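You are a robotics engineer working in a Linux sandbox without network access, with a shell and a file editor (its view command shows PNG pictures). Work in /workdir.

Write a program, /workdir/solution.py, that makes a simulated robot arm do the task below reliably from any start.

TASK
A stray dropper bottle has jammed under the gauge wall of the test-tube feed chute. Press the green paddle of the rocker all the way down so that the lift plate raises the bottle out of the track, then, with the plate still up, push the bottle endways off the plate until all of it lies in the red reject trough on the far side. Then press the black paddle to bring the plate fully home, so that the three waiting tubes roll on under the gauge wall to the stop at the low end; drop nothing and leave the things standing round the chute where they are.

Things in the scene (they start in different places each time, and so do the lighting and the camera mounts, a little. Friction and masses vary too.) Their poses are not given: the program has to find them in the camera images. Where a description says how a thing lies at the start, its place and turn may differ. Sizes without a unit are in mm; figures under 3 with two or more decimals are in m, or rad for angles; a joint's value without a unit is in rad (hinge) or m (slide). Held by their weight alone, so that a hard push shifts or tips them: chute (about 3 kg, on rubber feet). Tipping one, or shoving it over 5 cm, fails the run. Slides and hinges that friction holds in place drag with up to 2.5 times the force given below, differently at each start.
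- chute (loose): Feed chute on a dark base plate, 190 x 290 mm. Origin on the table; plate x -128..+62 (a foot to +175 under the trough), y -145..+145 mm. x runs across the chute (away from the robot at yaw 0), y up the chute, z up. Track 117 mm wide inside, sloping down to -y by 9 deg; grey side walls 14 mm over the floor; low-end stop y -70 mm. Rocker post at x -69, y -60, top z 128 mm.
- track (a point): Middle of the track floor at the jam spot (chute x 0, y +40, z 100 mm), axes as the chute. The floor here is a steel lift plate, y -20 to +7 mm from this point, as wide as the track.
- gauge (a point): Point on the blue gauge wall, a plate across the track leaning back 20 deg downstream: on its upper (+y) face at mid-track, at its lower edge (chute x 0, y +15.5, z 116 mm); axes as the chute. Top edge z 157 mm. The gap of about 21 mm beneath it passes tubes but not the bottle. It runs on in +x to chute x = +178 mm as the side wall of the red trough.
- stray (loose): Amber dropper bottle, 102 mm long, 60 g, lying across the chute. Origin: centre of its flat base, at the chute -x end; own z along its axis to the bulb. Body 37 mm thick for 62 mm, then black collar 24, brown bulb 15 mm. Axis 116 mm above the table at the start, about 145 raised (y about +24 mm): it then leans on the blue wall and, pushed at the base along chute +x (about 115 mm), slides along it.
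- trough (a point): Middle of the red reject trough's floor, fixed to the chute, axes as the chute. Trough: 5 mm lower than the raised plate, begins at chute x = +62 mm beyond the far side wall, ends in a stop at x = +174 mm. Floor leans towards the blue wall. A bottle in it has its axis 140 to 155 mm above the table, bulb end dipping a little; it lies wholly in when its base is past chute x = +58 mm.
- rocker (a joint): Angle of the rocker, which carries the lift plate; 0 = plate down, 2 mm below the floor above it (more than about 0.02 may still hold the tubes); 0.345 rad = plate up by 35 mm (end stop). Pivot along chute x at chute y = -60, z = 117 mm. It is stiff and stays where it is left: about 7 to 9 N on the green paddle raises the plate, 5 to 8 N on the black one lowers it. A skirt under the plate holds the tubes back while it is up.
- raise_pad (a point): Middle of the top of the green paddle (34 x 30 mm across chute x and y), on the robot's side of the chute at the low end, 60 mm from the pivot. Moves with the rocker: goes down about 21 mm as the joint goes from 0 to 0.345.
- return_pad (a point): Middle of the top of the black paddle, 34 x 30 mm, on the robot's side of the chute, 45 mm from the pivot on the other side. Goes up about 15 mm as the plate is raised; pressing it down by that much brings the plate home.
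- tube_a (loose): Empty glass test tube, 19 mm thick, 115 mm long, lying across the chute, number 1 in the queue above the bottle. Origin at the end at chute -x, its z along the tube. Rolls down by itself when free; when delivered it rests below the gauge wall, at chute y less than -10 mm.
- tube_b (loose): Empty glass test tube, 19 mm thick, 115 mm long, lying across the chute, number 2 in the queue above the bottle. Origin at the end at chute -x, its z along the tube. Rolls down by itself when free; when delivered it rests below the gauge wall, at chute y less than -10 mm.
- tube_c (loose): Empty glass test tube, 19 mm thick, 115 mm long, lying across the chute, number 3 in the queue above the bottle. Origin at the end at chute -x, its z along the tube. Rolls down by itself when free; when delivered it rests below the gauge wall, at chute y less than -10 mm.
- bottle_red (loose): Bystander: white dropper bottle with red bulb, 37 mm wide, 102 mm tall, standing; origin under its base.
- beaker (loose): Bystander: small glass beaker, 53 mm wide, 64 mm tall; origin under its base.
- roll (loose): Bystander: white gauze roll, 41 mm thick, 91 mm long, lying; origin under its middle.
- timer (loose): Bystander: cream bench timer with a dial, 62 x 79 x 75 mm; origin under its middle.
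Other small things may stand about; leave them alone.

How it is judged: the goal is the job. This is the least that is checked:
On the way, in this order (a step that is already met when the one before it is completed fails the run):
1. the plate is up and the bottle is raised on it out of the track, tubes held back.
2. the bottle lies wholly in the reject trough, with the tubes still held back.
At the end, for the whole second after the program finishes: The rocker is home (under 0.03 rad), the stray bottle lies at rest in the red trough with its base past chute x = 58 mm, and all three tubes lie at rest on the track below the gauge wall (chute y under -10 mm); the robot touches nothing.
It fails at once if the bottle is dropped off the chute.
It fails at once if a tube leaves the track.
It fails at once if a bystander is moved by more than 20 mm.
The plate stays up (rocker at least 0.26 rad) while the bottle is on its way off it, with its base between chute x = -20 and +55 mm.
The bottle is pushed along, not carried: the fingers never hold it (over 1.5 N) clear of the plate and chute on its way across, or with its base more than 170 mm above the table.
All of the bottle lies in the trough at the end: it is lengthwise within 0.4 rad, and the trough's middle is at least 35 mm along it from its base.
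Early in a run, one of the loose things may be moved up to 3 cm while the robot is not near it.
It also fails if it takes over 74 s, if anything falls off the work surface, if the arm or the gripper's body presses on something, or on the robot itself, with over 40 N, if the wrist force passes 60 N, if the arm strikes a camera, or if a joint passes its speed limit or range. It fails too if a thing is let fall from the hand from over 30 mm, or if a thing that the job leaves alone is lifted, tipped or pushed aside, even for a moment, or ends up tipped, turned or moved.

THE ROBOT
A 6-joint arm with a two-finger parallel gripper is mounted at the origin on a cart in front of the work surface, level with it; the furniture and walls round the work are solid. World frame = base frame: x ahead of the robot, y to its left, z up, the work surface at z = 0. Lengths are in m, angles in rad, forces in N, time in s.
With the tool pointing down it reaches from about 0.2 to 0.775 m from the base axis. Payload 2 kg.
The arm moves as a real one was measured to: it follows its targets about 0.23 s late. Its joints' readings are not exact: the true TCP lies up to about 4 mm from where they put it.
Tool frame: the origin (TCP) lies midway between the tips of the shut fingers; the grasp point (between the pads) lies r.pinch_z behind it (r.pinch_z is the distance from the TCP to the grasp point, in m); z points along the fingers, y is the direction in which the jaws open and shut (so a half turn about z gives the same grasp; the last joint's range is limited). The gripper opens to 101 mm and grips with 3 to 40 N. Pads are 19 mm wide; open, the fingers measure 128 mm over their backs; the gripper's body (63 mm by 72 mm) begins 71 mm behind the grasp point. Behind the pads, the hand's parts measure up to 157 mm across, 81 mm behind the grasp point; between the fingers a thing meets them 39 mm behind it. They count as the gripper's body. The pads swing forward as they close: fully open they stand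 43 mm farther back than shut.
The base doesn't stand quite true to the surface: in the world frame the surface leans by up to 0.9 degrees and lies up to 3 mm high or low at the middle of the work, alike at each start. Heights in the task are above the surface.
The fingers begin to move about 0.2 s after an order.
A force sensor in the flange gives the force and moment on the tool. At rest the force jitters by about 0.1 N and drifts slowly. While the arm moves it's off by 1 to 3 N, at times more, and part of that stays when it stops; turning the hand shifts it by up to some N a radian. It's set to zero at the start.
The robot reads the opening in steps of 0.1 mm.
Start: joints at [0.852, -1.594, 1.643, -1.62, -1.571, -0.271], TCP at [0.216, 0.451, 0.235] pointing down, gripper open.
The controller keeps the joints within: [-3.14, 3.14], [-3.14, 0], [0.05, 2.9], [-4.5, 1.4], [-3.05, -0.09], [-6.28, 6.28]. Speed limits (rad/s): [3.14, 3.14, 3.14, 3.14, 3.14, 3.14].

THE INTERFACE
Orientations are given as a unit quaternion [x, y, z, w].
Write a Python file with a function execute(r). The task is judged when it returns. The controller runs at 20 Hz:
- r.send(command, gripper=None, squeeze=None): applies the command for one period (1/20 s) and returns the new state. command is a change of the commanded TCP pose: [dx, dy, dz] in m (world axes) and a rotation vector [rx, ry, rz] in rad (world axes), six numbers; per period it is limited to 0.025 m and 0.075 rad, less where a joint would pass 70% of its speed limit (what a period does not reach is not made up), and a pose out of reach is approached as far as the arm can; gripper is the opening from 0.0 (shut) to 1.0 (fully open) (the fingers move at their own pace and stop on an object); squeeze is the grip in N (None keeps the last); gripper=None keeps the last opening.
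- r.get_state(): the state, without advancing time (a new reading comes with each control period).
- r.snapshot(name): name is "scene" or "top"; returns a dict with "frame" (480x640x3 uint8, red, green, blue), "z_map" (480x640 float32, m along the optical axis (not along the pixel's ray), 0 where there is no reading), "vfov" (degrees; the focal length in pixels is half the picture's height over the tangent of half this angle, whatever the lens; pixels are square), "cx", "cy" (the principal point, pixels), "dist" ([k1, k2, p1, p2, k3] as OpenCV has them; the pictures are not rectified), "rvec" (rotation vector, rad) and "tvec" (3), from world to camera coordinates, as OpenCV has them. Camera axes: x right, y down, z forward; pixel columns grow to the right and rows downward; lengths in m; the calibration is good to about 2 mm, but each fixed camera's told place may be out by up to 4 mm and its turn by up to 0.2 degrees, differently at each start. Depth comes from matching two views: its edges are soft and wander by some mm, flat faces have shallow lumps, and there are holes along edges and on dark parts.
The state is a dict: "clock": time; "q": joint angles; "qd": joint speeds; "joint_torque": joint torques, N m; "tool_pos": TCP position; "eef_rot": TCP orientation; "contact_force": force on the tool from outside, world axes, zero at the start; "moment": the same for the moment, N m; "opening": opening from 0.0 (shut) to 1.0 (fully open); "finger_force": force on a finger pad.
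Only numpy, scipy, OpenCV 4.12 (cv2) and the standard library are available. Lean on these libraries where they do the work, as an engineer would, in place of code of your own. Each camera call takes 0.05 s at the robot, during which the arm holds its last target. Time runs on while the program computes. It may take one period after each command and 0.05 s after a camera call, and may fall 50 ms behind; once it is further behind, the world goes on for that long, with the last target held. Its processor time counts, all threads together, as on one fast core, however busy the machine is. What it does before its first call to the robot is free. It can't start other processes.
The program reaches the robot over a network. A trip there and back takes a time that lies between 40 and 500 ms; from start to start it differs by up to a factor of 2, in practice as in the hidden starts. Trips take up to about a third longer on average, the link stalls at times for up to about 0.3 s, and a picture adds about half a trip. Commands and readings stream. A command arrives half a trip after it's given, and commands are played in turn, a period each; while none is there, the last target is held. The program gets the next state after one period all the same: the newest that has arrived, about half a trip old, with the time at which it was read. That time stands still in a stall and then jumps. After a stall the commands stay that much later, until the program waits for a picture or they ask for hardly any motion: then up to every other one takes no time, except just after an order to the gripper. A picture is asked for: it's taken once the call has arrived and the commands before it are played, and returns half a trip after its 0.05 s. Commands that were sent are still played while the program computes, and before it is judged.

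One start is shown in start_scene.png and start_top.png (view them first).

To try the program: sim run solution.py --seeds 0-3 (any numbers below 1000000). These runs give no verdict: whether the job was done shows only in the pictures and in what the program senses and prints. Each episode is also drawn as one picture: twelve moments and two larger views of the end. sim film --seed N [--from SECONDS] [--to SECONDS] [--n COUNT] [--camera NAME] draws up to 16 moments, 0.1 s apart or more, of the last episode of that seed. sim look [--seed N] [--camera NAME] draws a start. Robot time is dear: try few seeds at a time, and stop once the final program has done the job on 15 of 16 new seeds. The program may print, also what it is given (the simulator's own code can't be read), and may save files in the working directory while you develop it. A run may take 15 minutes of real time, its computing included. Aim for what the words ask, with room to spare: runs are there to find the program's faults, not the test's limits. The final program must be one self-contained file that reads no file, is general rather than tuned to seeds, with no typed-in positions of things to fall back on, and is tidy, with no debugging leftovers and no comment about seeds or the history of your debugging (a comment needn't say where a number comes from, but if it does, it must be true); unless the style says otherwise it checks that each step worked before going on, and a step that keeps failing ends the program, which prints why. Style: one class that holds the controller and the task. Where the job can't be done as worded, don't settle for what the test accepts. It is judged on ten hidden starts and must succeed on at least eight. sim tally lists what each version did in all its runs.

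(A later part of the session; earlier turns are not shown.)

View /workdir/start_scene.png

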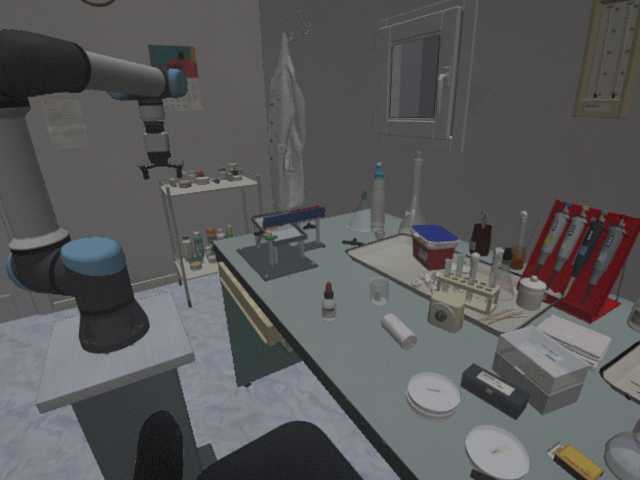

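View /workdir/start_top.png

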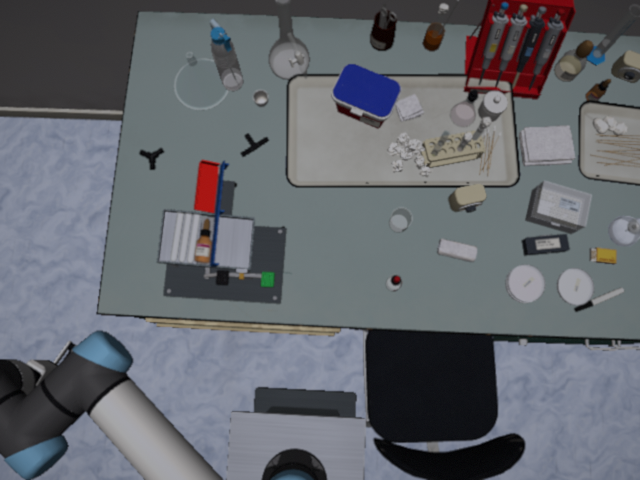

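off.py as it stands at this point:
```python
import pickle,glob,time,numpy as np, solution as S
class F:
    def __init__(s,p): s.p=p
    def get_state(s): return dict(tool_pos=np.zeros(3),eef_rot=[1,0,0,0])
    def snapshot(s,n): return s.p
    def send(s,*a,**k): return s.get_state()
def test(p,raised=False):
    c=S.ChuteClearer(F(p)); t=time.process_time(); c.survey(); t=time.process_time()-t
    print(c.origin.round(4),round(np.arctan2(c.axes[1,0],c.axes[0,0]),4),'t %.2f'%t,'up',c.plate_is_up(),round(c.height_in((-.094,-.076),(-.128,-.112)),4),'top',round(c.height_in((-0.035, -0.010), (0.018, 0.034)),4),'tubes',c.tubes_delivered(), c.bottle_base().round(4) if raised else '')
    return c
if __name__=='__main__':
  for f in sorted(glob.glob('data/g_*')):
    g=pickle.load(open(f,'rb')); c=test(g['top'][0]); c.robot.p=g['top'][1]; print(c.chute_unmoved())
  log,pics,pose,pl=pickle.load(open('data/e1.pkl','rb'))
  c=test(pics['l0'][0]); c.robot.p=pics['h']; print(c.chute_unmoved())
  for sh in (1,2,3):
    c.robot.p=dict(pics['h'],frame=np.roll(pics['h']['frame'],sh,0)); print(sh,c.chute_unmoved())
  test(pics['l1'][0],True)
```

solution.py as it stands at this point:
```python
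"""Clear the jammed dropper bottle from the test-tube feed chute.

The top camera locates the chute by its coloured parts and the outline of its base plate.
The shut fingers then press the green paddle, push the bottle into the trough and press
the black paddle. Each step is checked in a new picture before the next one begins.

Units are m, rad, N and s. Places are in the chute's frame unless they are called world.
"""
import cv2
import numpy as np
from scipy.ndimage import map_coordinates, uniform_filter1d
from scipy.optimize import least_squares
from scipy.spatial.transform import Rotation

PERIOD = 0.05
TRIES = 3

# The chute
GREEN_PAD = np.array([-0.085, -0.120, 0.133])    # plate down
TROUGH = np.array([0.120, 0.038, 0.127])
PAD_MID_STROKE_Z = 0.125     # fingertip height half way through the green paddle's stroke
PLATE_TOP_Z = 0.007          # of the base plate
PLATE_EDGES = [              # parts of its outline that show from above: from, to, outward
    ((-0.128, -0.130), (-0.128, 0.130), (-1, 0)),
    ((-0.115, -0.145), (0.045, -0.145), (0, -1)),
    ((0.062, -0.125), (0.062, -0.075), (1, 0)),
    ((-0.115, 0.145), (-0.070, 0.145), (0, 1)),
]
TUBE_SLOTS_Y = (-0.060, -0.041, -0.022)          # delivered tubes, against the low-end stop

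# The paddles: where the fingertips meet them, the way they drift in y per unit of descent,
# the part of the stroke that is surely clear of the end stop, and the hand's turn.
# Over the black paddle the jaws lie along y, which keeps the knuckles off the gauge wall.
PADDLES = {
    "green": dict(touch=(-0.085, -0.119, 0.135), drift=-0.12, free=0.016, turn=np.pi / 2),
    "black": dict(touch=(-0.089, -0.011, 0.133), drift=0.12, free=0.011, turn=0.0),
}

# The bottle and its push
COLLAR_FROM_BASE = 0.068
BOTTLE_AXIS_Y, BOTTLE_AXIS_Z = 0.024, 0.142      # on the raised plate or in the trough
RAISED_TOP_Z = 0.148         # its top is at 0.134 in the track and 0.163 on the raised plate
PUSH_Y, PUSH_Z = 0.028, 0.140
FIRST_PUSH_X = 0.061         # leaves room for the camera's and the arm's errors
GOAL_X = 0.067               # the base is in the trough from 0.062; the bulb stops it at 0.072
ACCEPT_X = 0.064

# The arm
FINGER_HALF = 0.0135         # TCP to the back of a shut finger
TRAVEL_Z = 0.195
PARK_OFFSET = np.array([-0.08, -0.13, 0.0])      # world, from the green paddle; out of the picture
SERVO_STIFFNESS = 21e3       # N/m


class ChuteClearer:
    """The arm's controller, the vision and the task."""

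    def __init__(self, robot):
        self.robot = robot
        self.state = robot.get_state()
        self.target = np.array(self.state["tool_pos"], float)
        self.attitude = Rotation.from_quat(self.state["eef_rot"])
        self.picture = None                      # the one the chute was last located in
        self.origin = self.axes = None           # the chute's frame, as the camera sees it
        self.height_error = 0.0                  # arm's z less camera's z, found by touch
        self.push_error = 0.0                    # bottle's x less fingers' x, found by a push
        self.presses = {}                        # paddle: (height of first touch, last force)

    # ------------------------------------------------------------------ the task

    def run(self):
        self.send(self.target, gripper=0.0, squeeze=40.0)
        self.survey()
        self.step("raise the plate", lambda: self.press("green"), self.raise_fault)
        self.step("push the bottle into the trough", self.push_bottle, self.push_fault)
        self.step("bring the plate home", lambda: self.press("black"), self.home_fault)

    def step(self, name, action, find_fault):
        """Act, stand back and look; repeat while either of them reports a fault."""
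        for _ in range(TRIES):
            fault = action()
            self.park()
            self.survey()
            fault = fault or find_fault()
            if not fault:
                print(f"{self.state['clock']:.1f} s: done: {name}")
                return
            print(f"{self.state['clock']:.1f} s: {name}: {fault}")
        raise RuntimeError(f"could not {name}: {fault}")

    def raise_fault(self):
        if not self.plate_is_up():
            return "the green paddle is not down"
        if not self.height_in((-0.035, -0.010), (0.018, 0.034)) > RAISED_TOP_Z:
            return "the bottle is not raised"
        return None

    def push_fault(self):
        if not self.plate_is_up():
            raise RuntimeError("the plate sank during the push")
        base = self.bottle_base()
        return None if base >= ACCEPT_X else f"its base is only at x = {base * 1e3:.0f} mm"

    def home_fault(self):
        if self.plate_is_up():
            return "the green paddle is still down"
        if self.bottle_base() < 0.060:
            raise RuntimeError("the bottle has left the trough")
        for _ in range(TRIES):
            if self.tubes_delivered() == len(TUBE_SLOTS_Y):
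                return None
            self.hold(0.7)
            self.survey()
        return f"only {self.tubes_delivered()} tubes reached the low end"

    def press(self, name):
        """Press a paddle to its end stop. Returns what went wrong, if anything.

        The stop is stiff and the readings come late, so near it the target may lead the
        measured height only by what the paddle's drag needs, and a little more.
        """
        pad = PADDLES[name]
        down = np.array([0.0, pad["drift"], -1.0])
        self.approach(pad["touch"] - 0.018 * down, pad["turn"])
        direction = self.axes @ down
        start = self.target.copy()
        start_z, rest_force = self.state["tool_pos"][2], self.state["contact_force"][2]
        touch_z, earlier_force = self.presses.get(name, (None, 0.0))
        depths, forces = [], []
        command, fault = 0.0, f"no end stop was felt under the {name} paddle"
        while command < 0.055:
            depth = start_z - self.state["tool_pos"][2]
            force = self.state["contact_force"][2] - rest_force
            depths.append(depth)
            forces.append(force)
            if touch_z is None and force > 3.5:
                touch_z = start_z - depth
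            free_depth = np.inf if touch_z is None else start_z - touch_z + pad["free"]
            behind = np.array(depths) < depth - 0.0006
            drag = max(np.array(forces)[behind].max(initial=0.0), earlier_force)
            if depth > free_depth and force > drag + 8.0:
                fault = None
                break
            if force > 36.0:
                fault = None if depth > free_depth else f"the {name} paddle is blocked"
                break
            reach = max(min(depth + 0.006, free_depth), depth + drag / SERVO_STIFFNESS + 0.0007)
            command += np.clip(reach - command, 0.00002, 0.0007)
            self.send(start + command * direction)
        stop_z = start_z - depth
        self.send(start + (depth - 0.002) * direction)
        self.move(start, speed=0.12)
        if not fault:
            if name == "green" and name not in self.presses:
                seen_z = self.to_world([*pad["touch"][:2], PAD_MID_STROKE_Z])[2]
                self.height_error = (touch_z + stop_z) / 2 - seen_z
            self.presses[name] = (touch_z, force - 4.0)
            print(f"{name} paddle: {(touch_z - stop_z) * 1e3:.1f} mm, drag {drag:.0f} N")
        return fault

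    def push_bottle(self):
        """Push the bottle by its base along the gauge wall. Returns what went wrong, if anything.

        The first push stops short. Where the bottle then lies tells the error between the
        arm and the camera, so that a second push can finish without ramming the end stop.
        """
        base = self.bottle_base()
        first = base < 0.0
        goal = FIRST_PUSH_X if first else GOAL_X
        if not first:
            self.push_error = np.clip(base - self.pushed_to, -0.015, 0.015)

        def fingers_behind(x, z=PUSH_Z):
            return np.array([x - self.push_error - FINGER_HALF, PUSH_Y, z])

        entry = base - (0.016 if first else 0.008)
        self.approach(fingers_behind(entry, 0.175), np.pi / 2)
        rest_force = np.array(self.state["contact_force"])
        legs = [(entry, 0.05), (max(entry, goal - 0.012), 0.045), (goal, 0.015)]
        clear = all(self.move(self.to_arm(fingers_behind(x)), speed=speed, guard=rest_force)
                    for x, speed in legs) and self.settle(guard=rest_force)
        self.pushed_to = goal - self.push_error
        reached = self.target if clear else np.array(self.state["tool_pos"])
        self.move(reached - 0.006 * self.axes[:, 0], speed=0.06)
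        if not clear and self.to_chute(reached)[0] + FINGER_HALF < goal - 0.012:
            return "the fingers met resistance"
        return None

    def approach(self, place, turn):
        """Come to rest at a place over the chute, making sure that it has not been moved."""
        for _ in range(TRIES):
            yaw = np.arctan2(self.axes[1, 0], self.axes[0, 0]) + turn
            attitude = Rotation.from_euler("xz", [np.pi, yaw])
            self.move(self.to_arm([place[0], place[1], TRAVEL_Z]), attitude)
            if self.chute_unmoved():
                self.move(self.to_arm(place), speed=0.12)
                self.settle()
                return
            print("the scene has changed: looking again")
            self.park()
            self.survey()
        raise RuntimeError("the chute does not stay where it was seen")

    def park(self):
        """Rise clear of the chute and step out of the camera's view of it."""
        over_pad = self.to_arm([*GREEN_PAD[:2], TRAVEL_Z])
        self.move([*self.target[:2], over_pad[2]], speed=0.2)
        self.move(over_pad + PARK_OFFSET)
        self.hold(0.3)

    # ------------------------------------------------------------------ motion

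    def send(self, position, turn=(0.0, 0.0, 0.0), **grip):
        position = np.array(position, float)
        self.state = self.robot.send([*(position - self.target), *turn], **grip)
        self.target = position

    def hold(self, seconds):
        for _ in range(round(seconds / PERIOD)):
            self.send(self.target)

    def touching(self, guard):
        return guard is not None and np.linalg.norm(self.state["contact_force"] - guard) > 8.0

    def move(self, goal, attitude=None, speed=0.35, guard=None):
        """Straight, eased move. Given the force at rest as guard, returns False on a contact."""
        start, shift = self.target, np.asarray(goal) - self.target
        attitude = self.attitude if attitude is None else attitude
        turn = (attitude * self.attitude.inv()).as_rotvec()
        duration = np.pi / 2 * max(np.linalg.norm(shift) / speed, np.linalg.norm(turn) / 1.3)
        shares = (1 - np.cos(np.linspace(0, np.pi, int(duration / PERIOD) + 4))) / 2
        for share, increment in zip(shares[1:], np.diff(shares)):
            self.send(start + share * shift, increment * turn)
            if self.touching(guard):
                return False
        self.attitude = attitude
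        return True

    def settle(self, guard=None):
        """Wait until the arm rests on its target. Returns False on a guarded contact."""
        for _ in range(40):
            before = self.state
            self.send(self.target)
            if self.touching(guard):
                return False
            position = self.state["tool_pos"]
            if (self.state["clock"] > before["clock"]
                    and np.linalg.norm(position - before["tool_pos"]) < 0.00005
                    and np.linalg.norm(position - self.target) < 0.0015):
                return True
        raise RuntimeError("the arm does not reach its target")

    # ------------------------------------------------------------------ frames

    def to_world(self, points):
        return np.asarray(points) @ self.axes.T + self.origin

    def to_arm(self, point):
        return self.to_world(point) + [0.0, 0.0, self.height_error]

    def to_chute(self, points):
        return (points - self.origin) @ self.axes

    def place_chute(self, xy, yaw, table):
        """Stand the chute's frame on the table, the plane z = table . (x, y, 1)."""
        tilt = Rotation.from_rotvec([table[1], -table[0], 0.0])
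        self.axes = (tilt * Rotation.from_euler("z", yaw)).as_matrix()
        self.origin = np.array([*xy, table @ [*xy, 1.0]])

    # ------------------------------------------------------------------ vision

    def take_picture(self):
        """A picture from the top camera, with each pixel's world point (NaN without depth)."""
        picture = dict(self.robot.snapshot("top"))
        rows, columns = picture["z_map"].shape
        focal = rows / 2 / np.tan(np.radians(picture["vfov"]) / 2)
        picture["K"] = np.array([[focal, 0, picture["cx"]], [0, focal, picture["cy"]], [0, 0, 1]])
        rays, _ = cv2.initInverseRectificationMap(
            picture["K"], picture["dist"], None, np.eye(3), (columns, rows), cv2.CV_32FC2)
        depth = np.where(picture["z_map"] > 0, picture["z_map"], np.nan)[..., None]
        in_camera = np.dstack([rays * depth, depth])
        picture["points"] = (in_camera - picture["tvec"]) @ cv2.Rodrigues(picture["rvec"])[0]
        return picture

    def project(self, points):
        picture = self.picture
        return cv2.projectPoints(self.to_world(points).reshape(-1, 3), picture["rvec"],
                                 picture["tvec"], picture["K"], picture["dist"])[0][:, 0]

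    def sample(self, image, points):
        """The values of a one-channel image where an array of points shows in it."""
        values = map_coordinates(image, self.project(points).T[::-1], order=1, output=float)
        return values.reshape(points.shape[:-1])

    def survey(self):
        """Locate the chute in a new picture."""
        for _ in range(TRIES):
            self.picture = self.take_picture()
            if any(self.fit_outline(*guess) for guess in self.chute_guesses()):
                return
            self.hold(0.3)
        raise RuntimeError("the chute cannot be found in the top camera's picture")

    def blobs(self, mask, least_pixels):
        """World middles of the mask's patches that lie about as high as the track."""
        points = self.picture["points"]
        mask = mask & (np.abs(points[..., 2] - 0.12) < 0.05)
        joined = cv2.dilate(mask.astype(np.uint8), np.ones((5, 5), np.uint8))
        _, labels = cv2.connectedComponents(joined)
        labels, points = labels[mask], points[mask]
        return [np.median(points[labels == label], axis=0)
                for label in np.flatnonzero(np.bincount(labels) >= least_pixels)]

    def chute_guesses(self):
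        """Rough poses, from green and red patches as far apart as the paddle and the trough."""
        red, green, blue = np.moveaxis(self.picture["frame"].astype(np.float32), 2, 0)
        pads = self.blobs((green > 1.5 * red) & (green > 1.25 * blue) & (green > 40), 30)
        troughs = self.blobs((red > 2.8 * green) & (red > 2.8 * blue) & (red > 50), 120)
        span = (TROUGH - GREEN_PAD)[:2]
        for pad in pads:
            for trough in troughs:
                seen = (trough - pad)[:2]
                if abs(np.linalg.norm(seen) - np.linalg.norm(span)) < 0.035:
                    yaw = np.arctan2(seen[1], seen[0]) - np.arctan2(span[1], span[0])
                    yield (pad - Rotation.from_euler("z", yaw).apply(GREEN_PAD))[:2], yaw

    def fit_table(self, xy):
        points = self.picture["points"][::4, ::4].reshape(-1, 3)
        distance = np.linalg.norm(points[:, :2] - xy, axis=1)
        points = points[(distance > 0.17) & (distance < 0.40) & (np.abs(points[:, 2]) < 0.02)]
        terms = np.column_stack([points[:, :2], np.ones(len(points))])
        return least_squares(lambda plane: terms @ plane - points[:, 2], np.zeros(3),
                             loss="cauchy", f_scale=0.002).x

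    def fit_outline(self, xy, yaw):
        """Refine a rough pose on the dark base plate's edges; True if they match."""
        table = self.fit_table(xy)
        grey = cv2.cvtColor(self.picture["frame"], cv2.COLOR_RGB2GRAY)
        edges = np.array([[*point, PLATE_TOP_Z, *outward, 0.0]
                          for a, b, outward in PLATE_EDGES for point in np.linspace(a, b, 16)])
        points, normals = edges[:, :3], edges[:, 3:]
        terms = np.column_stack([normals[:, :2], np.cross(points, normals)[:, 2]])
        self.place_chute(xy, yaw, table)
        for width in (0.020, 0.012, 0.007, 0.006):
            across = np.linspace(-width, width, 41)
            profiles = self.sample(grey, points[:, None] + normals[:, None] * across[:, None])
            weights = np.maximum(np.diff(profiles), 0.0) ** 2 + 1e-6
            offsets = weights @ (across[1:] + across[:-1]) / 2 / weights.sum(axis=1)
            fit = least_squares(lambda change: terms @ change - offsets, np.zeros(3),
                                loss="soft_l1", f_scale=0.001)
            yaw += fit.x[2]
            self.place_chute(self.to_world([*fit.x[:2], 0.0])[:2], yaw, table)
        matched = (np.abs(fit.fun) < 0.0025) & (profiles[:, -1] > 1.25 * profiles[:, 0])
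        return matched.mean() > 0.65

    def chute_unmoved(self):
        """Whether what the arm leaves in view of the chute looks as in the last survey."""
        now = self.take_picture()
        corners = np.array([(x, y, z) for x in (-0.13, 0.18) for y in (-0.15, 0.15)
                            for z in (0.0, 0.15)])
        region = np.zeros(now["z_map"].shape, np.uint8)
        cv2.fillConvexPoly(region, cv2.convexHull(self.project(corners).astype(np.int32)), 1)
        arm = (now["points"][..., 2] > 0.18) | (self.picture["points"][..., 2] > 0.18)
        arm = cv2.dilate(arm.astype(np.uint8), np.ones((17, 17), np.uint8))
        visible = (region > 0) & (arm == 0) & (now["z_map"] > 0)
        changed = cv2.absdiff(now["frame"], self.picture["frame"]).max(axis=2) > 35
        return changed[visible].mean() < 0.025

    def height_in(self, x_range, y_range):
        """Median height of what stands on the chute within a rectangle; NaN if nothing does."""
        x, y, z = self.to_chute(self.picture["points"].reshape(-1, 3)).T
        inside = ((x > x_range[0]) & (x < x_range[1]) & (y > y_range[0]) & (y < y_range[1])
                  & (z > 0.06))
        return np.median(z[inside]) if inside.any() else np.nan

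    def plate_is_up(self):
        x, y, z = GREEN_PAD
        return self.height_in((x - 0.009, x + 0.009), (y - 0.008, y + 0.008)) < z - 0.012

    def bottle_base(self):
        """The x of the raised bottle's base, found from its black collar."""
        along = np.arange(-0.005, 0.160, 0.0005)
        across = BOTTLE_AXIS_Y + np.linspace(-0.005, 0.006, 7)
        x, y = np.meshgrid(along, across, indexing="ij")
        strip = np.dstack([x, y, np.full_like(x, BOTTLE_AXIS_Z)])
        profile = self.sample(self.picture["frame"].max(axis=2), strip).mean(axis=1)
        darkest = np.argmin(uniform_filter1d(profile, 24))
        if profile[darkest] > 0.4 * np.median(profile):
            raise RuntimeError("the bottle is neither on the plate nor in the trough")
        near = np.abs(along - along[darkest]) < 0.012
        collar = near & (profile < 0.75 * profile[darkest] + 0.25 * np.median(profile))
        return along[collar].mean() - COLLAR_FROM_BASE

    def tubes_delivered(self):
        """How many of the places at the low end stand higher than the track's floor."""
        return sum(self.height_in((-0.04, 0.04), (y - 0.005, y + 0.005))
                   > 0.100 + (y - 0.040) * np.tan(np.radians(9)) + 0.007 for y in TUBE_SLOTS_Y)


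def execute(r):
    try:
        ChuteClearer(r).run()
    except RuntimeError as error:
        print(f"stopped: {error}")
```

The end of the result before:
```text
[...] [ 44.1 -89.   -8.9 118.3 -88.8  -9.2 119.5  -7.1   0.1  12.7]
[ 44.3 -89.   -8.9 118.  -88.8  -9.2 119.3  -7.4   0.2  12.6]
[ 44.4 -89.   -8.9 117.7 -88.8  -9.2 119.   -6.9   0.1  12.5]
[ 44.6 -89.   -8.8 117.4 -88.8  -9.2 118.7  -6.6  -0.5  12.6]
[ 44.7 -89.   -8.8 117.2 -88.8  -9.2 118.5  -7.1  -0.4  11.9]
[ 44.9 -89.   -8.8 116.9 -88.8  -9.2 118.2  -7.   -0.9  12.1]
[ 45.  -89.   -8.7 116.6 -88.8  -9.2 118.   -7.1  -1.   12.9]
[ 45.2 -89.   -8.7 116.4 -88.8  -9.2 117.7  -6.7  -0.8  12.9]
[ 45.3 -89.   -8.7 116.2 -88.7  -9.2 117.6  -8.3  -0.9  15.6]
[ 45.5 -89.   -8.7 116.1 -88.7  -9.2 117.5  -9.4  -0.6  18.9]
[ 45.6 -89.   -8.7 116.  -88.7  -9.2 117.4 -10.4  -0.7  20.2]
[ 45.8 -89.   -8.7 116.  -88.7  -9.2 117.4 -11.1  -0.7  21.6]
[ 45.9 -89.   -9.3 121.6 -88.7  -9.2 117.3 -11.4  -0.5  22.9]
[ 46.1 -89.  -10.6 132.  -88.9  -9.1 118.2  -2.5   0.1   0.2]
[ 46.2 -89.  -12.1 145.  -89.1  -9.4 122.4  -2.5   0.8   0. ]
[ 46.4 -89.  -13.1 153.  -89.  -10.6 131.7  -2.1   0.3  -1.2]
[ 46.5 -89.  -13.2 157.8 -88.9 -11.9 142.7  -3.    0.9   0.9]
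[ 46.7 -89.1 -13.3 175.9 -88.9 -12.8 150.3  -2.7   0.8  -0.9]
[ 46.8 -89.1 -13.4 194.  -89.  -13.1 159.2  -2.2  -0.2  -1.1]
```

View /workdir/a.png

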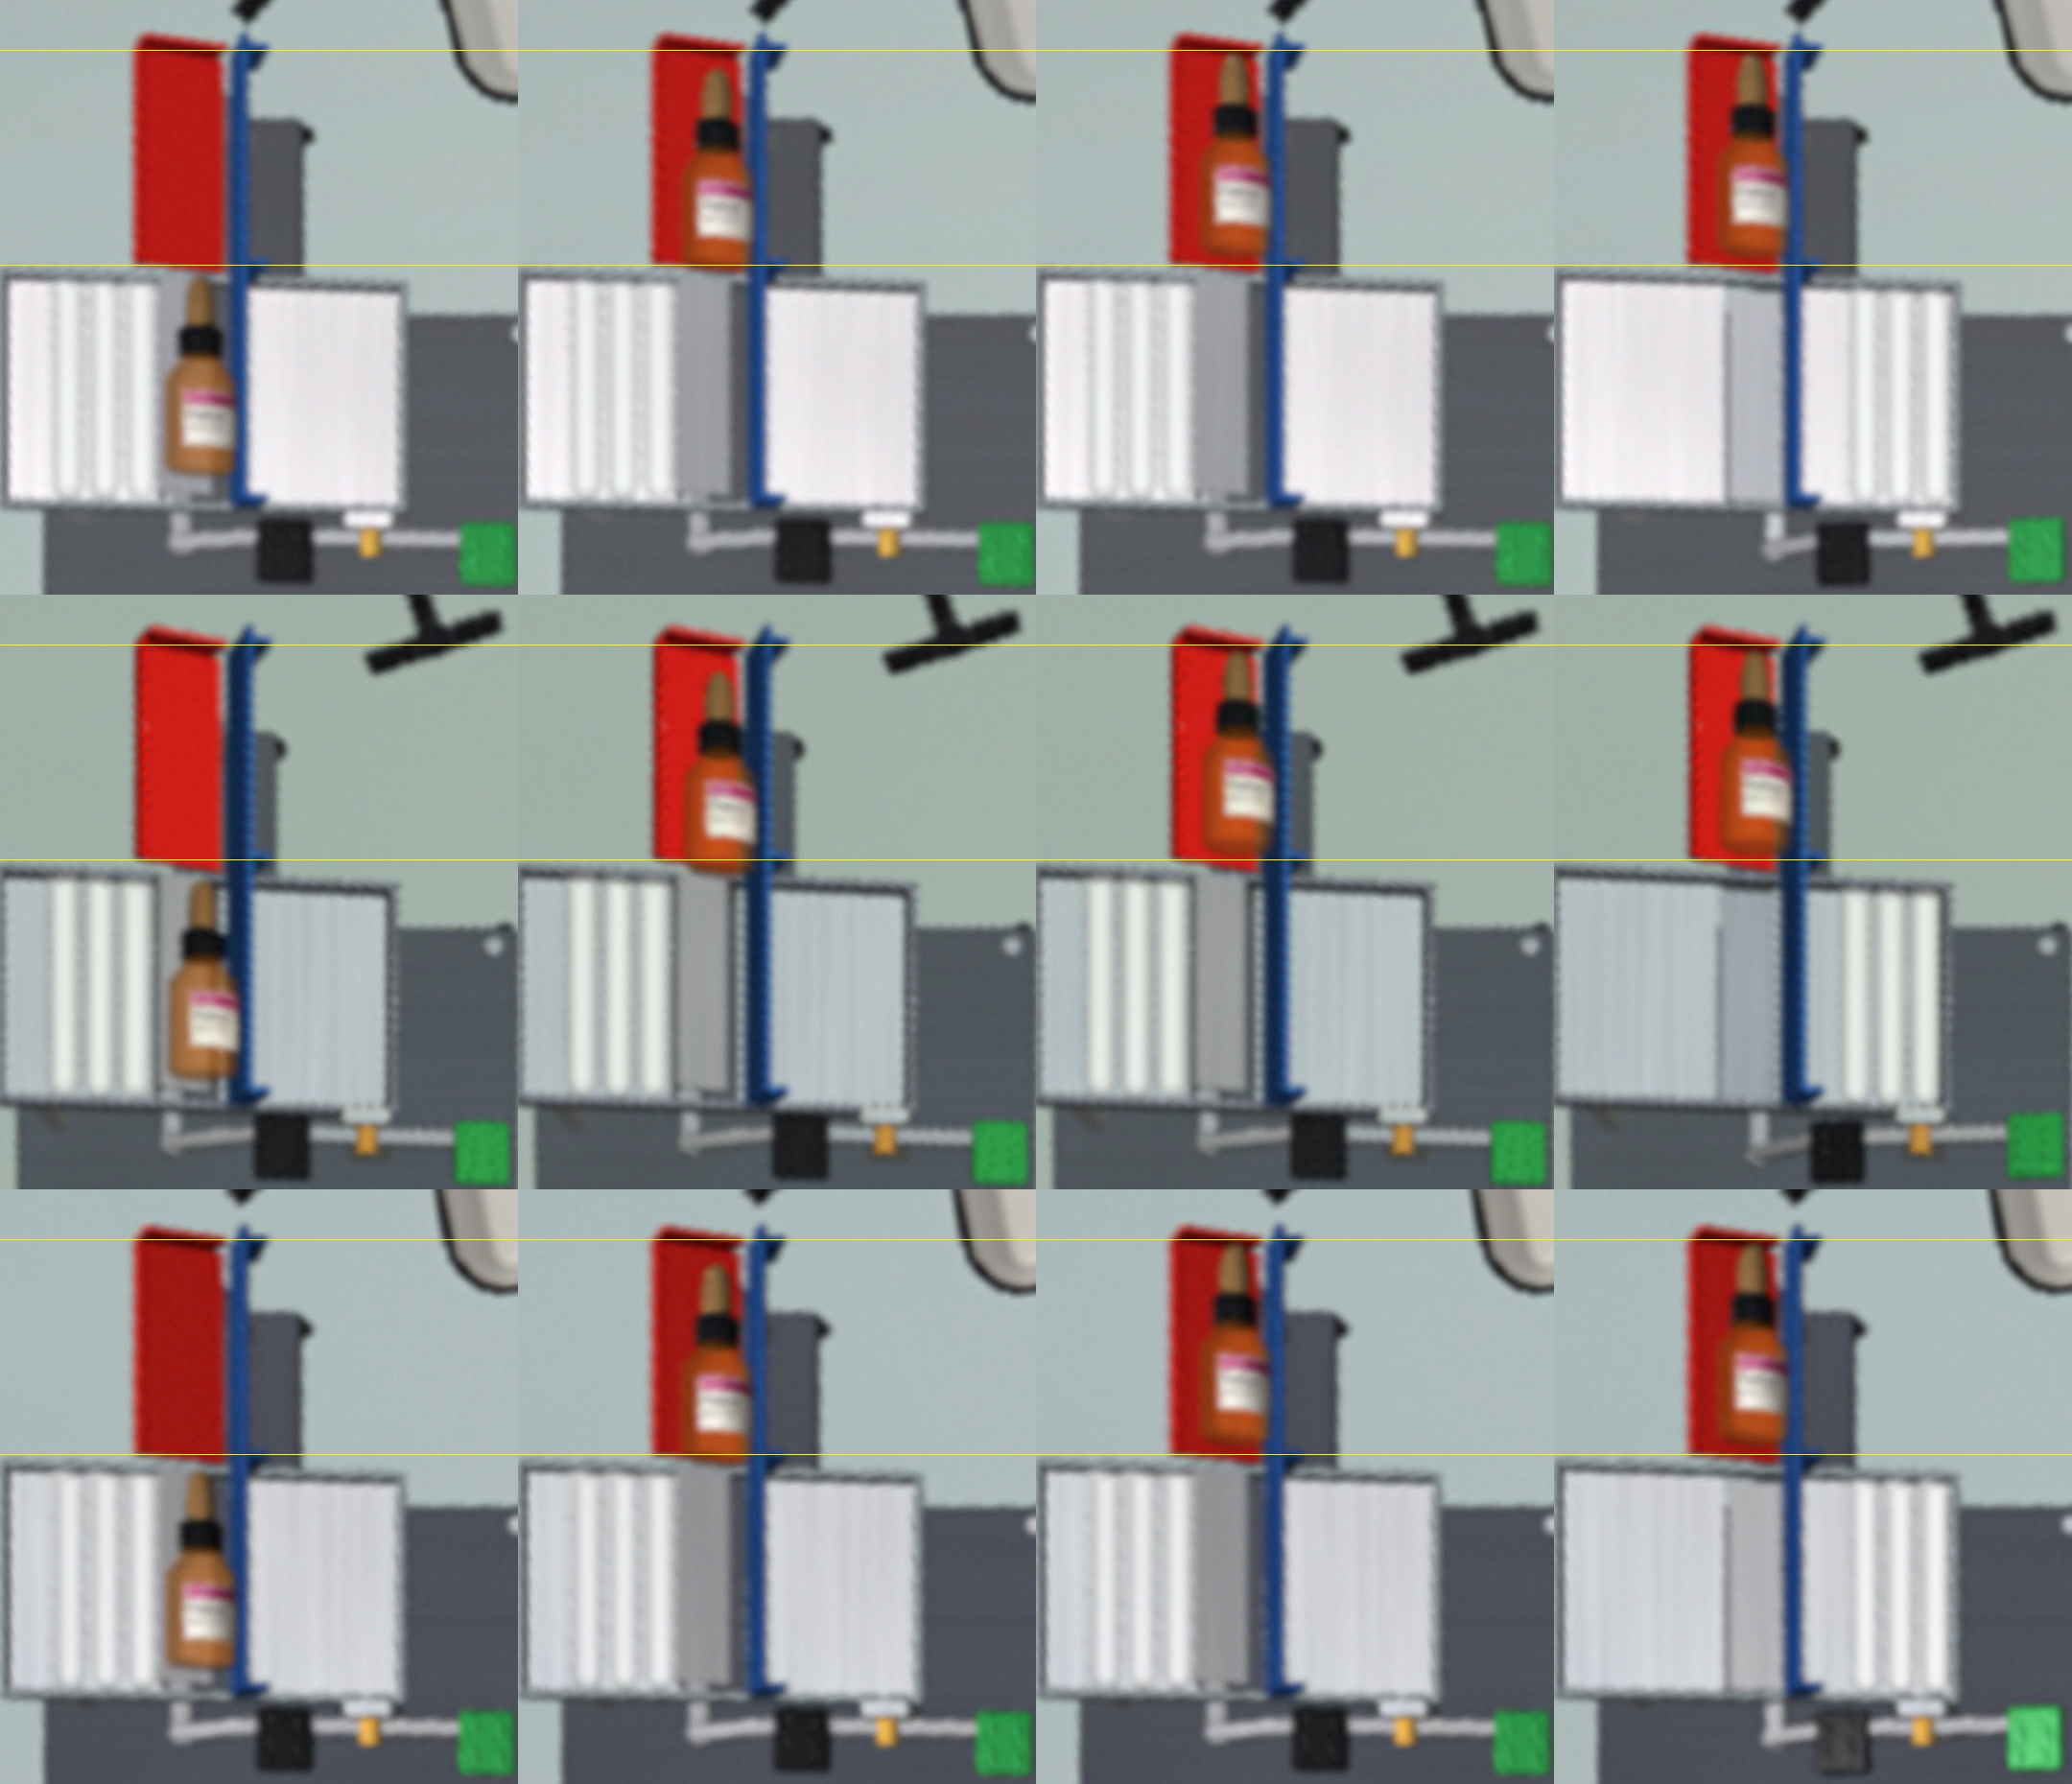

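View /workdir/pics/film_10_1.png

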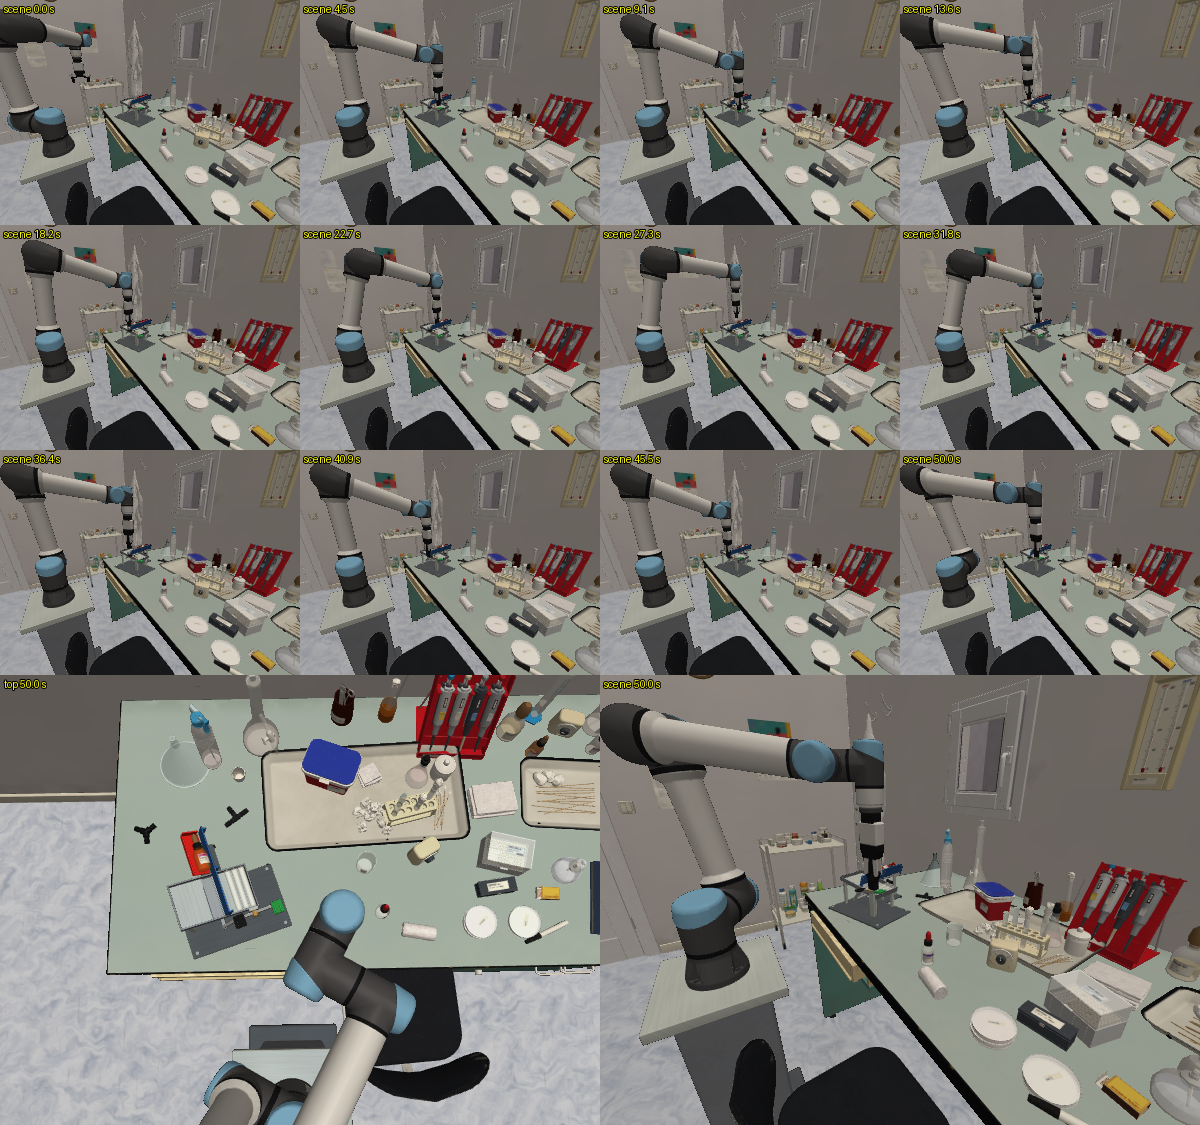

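```bash
cd /workdir; python3 - <<'E'
s=open('solution.py').read()
def rep(a,b):
    global s
    assert s.count(a)==1,a
    s=s.replace(a,b)
rep('''# The paddles: where the fingertips meet them, the way they drift in y per unit of descent,
# the part of the stroke that is surely clear of the end stop, and the hand's turn.
# Over the black paddle the jaws lie along y, which keeps the knuckles off the gauge wall.
PADDLES = {
    "green": dict(touch=(-0.085, -0.119, 0.135), drift=-0.12, free=0.016, turn=np.pi / 2),
    "black": dict(touch=(-0.089, -0.011, 0.133), drift=0.12, free=0.011, turn=0.0),
}
''','''# The paddles. touch: where the fingertips meet it; doubt: how much lower that may be;
# drift: its travel in y per unit of descent; free: the part of its stroke that is surely clear
# of the end stop; turn: of the hand, 0 with the jaws along y (knuckles clear of the gauge wall).
PADDLES = {
    "green": dict(touch=(-0.085, -0.119, 0.135), doubt=0.012, drift=-0.12, free=0.016,
                  turn=np.pi / 2),
    "black": dict(touch=(-0.089, -0.011, 0.133), doubt=0.001, drift=0.12, free=0.013, turn=0.0),
}
HOVER = 0.018                # a press starts this far over the paddle
''')
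rep("GOAL_X = 0.067 ","GOAL_X = 0.066 ")
rep('''        self.push_error = 0.0                    # bottle's x less fingers' x, found by a push
''','''        self.push_error = 0.0                    # bottle's x less fingers' x, found by a push
        self.pushed_to = None                    # fingers' x at the end of the last push
''')
rep('pad["touch"] - 0.018 * down','pad["touch"] - HOVER * down')
rep('self.presses.get(name, (None, 0.0))','self.presses.get(name, (start_z, 0.0))')
rep('''            if touch_z is None and force > 3.5:
                touch_z = start_z - depth
            free_depth = np.inf if touch_z is None else start_z - touch_z + pad["free"]
''','''            if force < 2.5 and name not in self.presses:
                touch_z = start_z - depth
            free_depth = min(start_z - touch_z, HOVER + pad["doubt"]) + pad["free"]
''')
rep('if name == "green" and name not in self.presses:','if name == "green":')
rep("first = base < 0.0\n","first = base < 0.0 or self.pushed_to is None\n")
rep('''        self.pushed_to = goal - self.push_error
        reached = self.target if clear else np.array(self.state["tool_pos"])
''','''        reached = self.target if clear else np.array(self.state["tool_pos"])
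        self.pushed_to = self.to_chute(reached)[0] + FINGER_HALF
''')
rep("if not clear and self.to_chute(reached)[0] + FINGER_HALF < goal - 0.012:","if not clear and self.pushed_to < goal - 0.012:")
rep("(green > 1.5 * red) & (green > 1.25 * blue) & (green > 40)","(green > 1.3 * red) & (green > 1.2 * blue) & (green > 40)")
rep("(red > 2.8 * green) & (red > 2.8 * blue) & (red > 50)","(red > 2.2 * green) & (red > 2.2 * blue) & (red > 50)")
rep('''        """Rough poses, from green and red patches as far apart as the paddle and the trough."""
''','''        """Rough poses: from green and red patches as far apart as the paddle and the trough,
        and then the pose in which the chute was last seen."""
        last_seen = [] if self.origin is None else [(self.origin[:2], self.yaw())]
''')
rep('''.apply(GREEN_PAD))[:2], yaw
''','''.apply(GREEN_PAD))[:2], yaw
        yield from last_seen
''')
rep('''            yaw = np.arctan2(self.axes[1, 0], self.axes[0, 0]) + turn
            attitude = Rotation.from_euler("xz", [np.pi, yaw])
''','''            attitude = Rotation.from_euler("xz", [np.pi, self.yaw() + turn])
''')
rep('''    def place_chute(''','''    def yaw(self):
        return np.arctan2(self.axes[1, 0], self.axes[0, 0])

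    def place_chute(''')
rep('''self.home_fault)

''','''self.home_fault)
        print(f"bottle's base at x = {self.bottle_base() * 1e3:.0f} mm, "
              f"{self.tubes_delivered()} tubes at the low end")

''')
open('solution.py','w').write(s)
E
OMP_NUM_THREADS=1 python3 -c "
from off import *
for f in sorted(glob.glob('data/g_*')): test(pickle.load(open(f,'rb'))['top'][0])
for f in glob.glob('data/r_*'):
    for p in pickle.load(open(f,'rb'))[1][1:]: test(p[0],True)
" && sim run solution.py --seeds 100-103
```

```text
[ 0.561   0.1741 -0.0018] 0.3226 t 0.21 up False 0.1323 top 0.133 tubes 0 
[ 0.5528  0.1954 -0.0021] -0.1939 t 0.16 up False 0.1345 top 0.1287 tubes 0 
[0.5811 0.0746 0.0011] 0.1204 t 0.15 up False 0.1339 top 0.1326 tubes 0 
[0.544  0.1839 0.0079] -0.1526 t 0.13 up False 0.1296 top 0.1333 tubes 0 
[0.5547 0.1761 0.0012] 0.2183 t 0.13 up False 0.1333 top 0.1289 tubes 0 
[ 0.5243  0.2917 -0.0045] -0.0457 t 0.15 up False 0.1331 top 0.1325 tubes 0 
[ 0.5609  0.174  -0.0015] 0.3227 t 0.13 up True 0.1114 top 0.1633 tubes 0 -0.05
[ 0.5609  0.174  -0.0015] 0.3225 t 0.13 up True 0.1096 top 0.1003 tubes 0 0.058
[ 0.5609  0.174  -0.0016] 0.3224 t 0.15 up True 0.1112 top 0.1196 tubes 0 0.069
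[ 0.5609  0.174  -0.0016] 0.3226 t 0.14 up False 0.1331 top 0.0976 tubes 3 0.0687
[0.5439 0.1838 0.0084] -0.1528 t 0.14 up True 0.1097 top 0.1654 tubes 0 -0.048
[0.5438 0.1838 0.0084] -0.1523 t 0.15 up True 0.1082 top 0.1178 tubes 0 0.0587
[0.5439 0.1839 0.0079] -0.1524 t 0.18 up True 0.1103 top 0.1162 tubes 0 0.0695
[0.5439 0.1838 0.008 ] -0.1526 t 0.15 up False 0.1331 top 0.1014 tubes 3 0.0695
[ 0.5528  0.1954 -0.002 ] -0.1941 t 0.14 up True 0.1131 top 0.1638 tubes 0 -0.0455
[ 0.5528  0.1954 -0.0023] -0.1941 t 0.14 up True 0.1118 top 0.1141 tubes 0 0.062
[ 0.5528  0.1954 -0.0022] -0.1941 t 0.16 up True 0.1128 top 0.1215 tubes 0 0.0692
[ 0.5528  0.1953 -0.0019] -0.1936 t 0.16 up False 0.1344 top 0.0978 tubes 3 0.0687
seed 100: ran (50.57 s, 0.1 s of it while the program computed)
  peaks (forces smoothed over 0.04 s; joint_speed as a share of its limit): {'wrist_N': 26.57, 'joint_speed': 0.53}
  printed:
    green paddle: 24.1 mm, drag 12 N
    14.6 s: done: raise the plate
    27.4 s: push the bottle into the trough: its base is only at x = 57 mm
    37.0 s: done: push the bottle into the trough
    black paddle: 15.9 mm, drag 15 N
    48.9 s: done: bring the plate home
    bottle's base at x = 68 mm, 3 tubes at the low end
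seed 101: ran (48.82 s, 0.06 s of it while the program computed)
  peaks (forces smoothed over 0.04 s; joint_speed as a share of its limit): {'wrist_N': 24.21, 'joint_speed': 0.53}
  printed:
    green paddle: 21.9 mm, drag 11 N
    12.5 s: done: raise the plate
    25.5 s: push the bottle into the trough: its base is only at x = 58 mm
    35.0 s: done: push the bottle into the trough
    black paddle: 18.1 mm, drag 10 N
    47.2 s: done: bring the plate home
    bottle's base at x = 68 mm, 3 tubes at the low end
seed 102: ran (50.1 s, 0.12 s of it while the program computed)
  peaks (forces smoothed over 0.04 s; joint_speed as a share of its limit): {'wrist_N': 27.42, 'joint_speed': 0.54}
  printed:
    green paddle: 21.6 mm, drag 14 N
    12.9 s: done: raise the plate
    26.1 s: push the bottle into the trough: its base is only at x = 61 mm
    35.4 s: done: push the bottle into the trough
    black paddle: 18.3 mm, drag 10 N
    48.4 s: done: bring the plate home
    bottle's base at x = 68 mm, 3 tubes at the low end
seed 103: ran (47.79 s, 0.05 s of it while the program computed)
  peaks (forces smoothed over 0.04 s; joint_speed as a share of its limit): {'wrist_N': 23.42, 'joint_speed': 0.51}
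  printed:
    green paddle: 20.1 mm, drag 12 N
    12.2 s: done: raise the plate
    24.8 s: push the bottle into the trough: its base is only at x = 58 mm
    34.1 s: done: push the bottle into the trough
    black paddle: 18.7 mm, drag 8 N
    46.3 s: done: bring the plate home
    bottle's base at x = 68 mm, 3 tubes at the low end
seed 100 drawn, picture: /workdir/pics/film_14_100.png
seed 101 drawn, picture: /workdir/pics/film_14_101.png
seed 102 drawn, picture: /workdir/pics/film_14_102.png
seed 103 drawn, picture: /workdir/pics/film_14_103.png
4 run
```

View /workdir/pics/film_14_100.png

```bash
cd /workdir; python3 - <<'E'
s=open('solution.py').read()
def rep(a,b):
    global s
    assert s.count(a)==1,a
    s=s.replace(a,b)
rep('''PAD_MID_STROKE_Z = 0.125     # fingertip height half way through the green paddle's stroke
''','''ROCKER_SWING = 0.345
GREEN_STROKE = 0.0213        # of fingertips on the middle of the green paddle
GREEN_MID_STROKE_Z = 0.125   # their height half way through it
''')
rep('''        self.height_error = 0.0                  # arm's z less camera's z, found by touch
''','''        self.correction = np.zeros(3)            # from the camera's places to the arm's, by touch
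''')
rep('''                seen_z = self.to_world([*pad["touch"][:2], PAD_MID_STROKE_Z])[2]
                self.height_error = (touch_z + stop_z) / 2 - seen_z
''','''                self.calibrate(touch_z, stop_z)
''')
rep('''    def push_bottle(self):''','''    def calibrate(self, touch_z, stop_z):
        """Correct the arm's aim from the green paddle's stroke.

        Its middle gives the error in height. Its length gives the fingers' distance from the
        pivot, and so the error in y; a shift towards the gauge wall is trusted less.
        """
        extra_lever = (touch_z - stop_z - GREEN_STROKE) / ROCKER_SWING
        seen_z = self.to_world([*GREEN_PAD[:2], GREEN_MID_STROKE_Z])[2]
        self.correction[1] = np.clip(extra_lever, -0.003, 0.007)
        self.correction[2] = (touch_z + stop_z) / 2 - seen_z

    def push_bottle(self):''')
rep("return self.to_world(point) + [0.0, 0.0, self.height_error]","return self.to_world(point + self.correction)")
open('solution.py','w').write(s)
E
sim run solution.py --seeds 200-203
```

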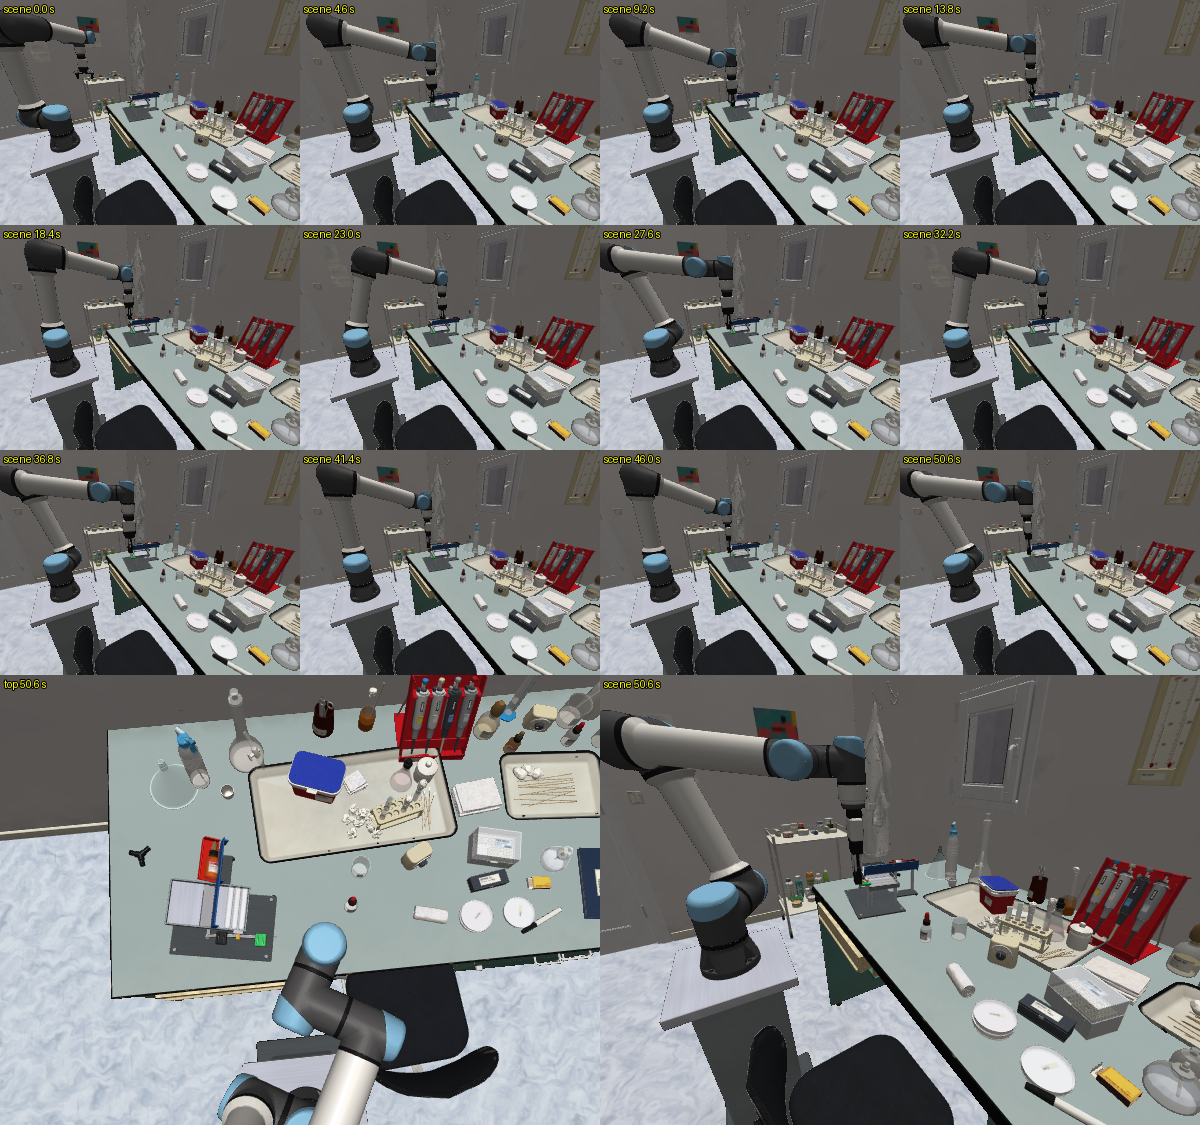

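```text
seed 200: ran (48.91 s, 0.1 s of it while the program computed)
  peaks (forces smoothed over 0.04 s; joint_speed as a share of its limit): {'wrist_N': 28.42, 'joint_speed': 0.54}
  printed:
    green paddle: 23.2 mm, drag 16 N
    13.3 s: done: raise the plate
    26.0 s: push the bottle into the trough: its base is only at x = 57 mm
    35.3 s: done: push the bottle into the trough
    black paddle: 18.0 mm, drag 15 N
    47.3 s: done: bring the plate home
    bottle's base at x = 68 mm, 3 tubes at the low end
seed 201: ran (49.99 s, 0.05 s of it while the program computed)
  peaks (forces smoothed over 0.04 s; joint_speed as a share of its limit): {'wrist_N': 27.24, 'joint_speed': 0.52}
  printed:
    green paddle: 20.8 mm, drag 14 N
    13.4 s: done: raise the plate
    26.3 s: push the bottle into the trough: its base is only at x = 57 mm
    35.9 s: done: push the bottle into the trough
    black paddle: 18.3 mm, drag 12 N
    48.3 s: done: bring the plate home
    bottle's base at x = 68 mm, 3 tubes at the low end
seed 202: ran (50.3 s, 0.11 s of it while the program computed)
  peaks (forces smoothed over 0.04 s; joint_speed as a share of its limit): {'wrist_N': 25.23, 'joint_speed': 0.52}
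  printed:
    green paddle: 22.0 mm, drag 12 N
    14.4 s: done: raise the plate
    27.4 s: push the bottle into the trough: its base is only at x = 59 mm
    36.8 s: done: push the bottle into the trough
    black paddle: 18.2 mm, drag 11 N
    48.7 s: done: bring the plate home
    bottle's base at x = 68 mm, 3 tubes at the low end
seed 203: ran (48.0 s, 0.05 s of it while the program computed)
  peaks (forces smoothed over 0.04 s; joint_speed as a share of its limit): {'wrist_N': 27.78, 'joint_speed': 0.52}
  printed:
    green paddle: 20.2 mm, drag 16 N
    11.7 s: done: raise the plate
    24.6 s: push the bottle into the trough: its base is only at x = 58 mm
    33.8 s: done: push the bottle into the trough
    black paddle: 18.5 mm, drag 13 N
    46.4 s: done: bring the plate home
    bottle's base at x = 67 mm, 3 tubes at the low end
seed 200 drawn, picture: /workdir/pics/film_18_200.png
seed 201 drawn, picture: /workdir/pics/film_18_201.png
seed 202 drawn, picture: /workdir/pics/film_18_202.png
seed 203 drawn, picture: /workdir/pics/film_18_203.png
4 run
```

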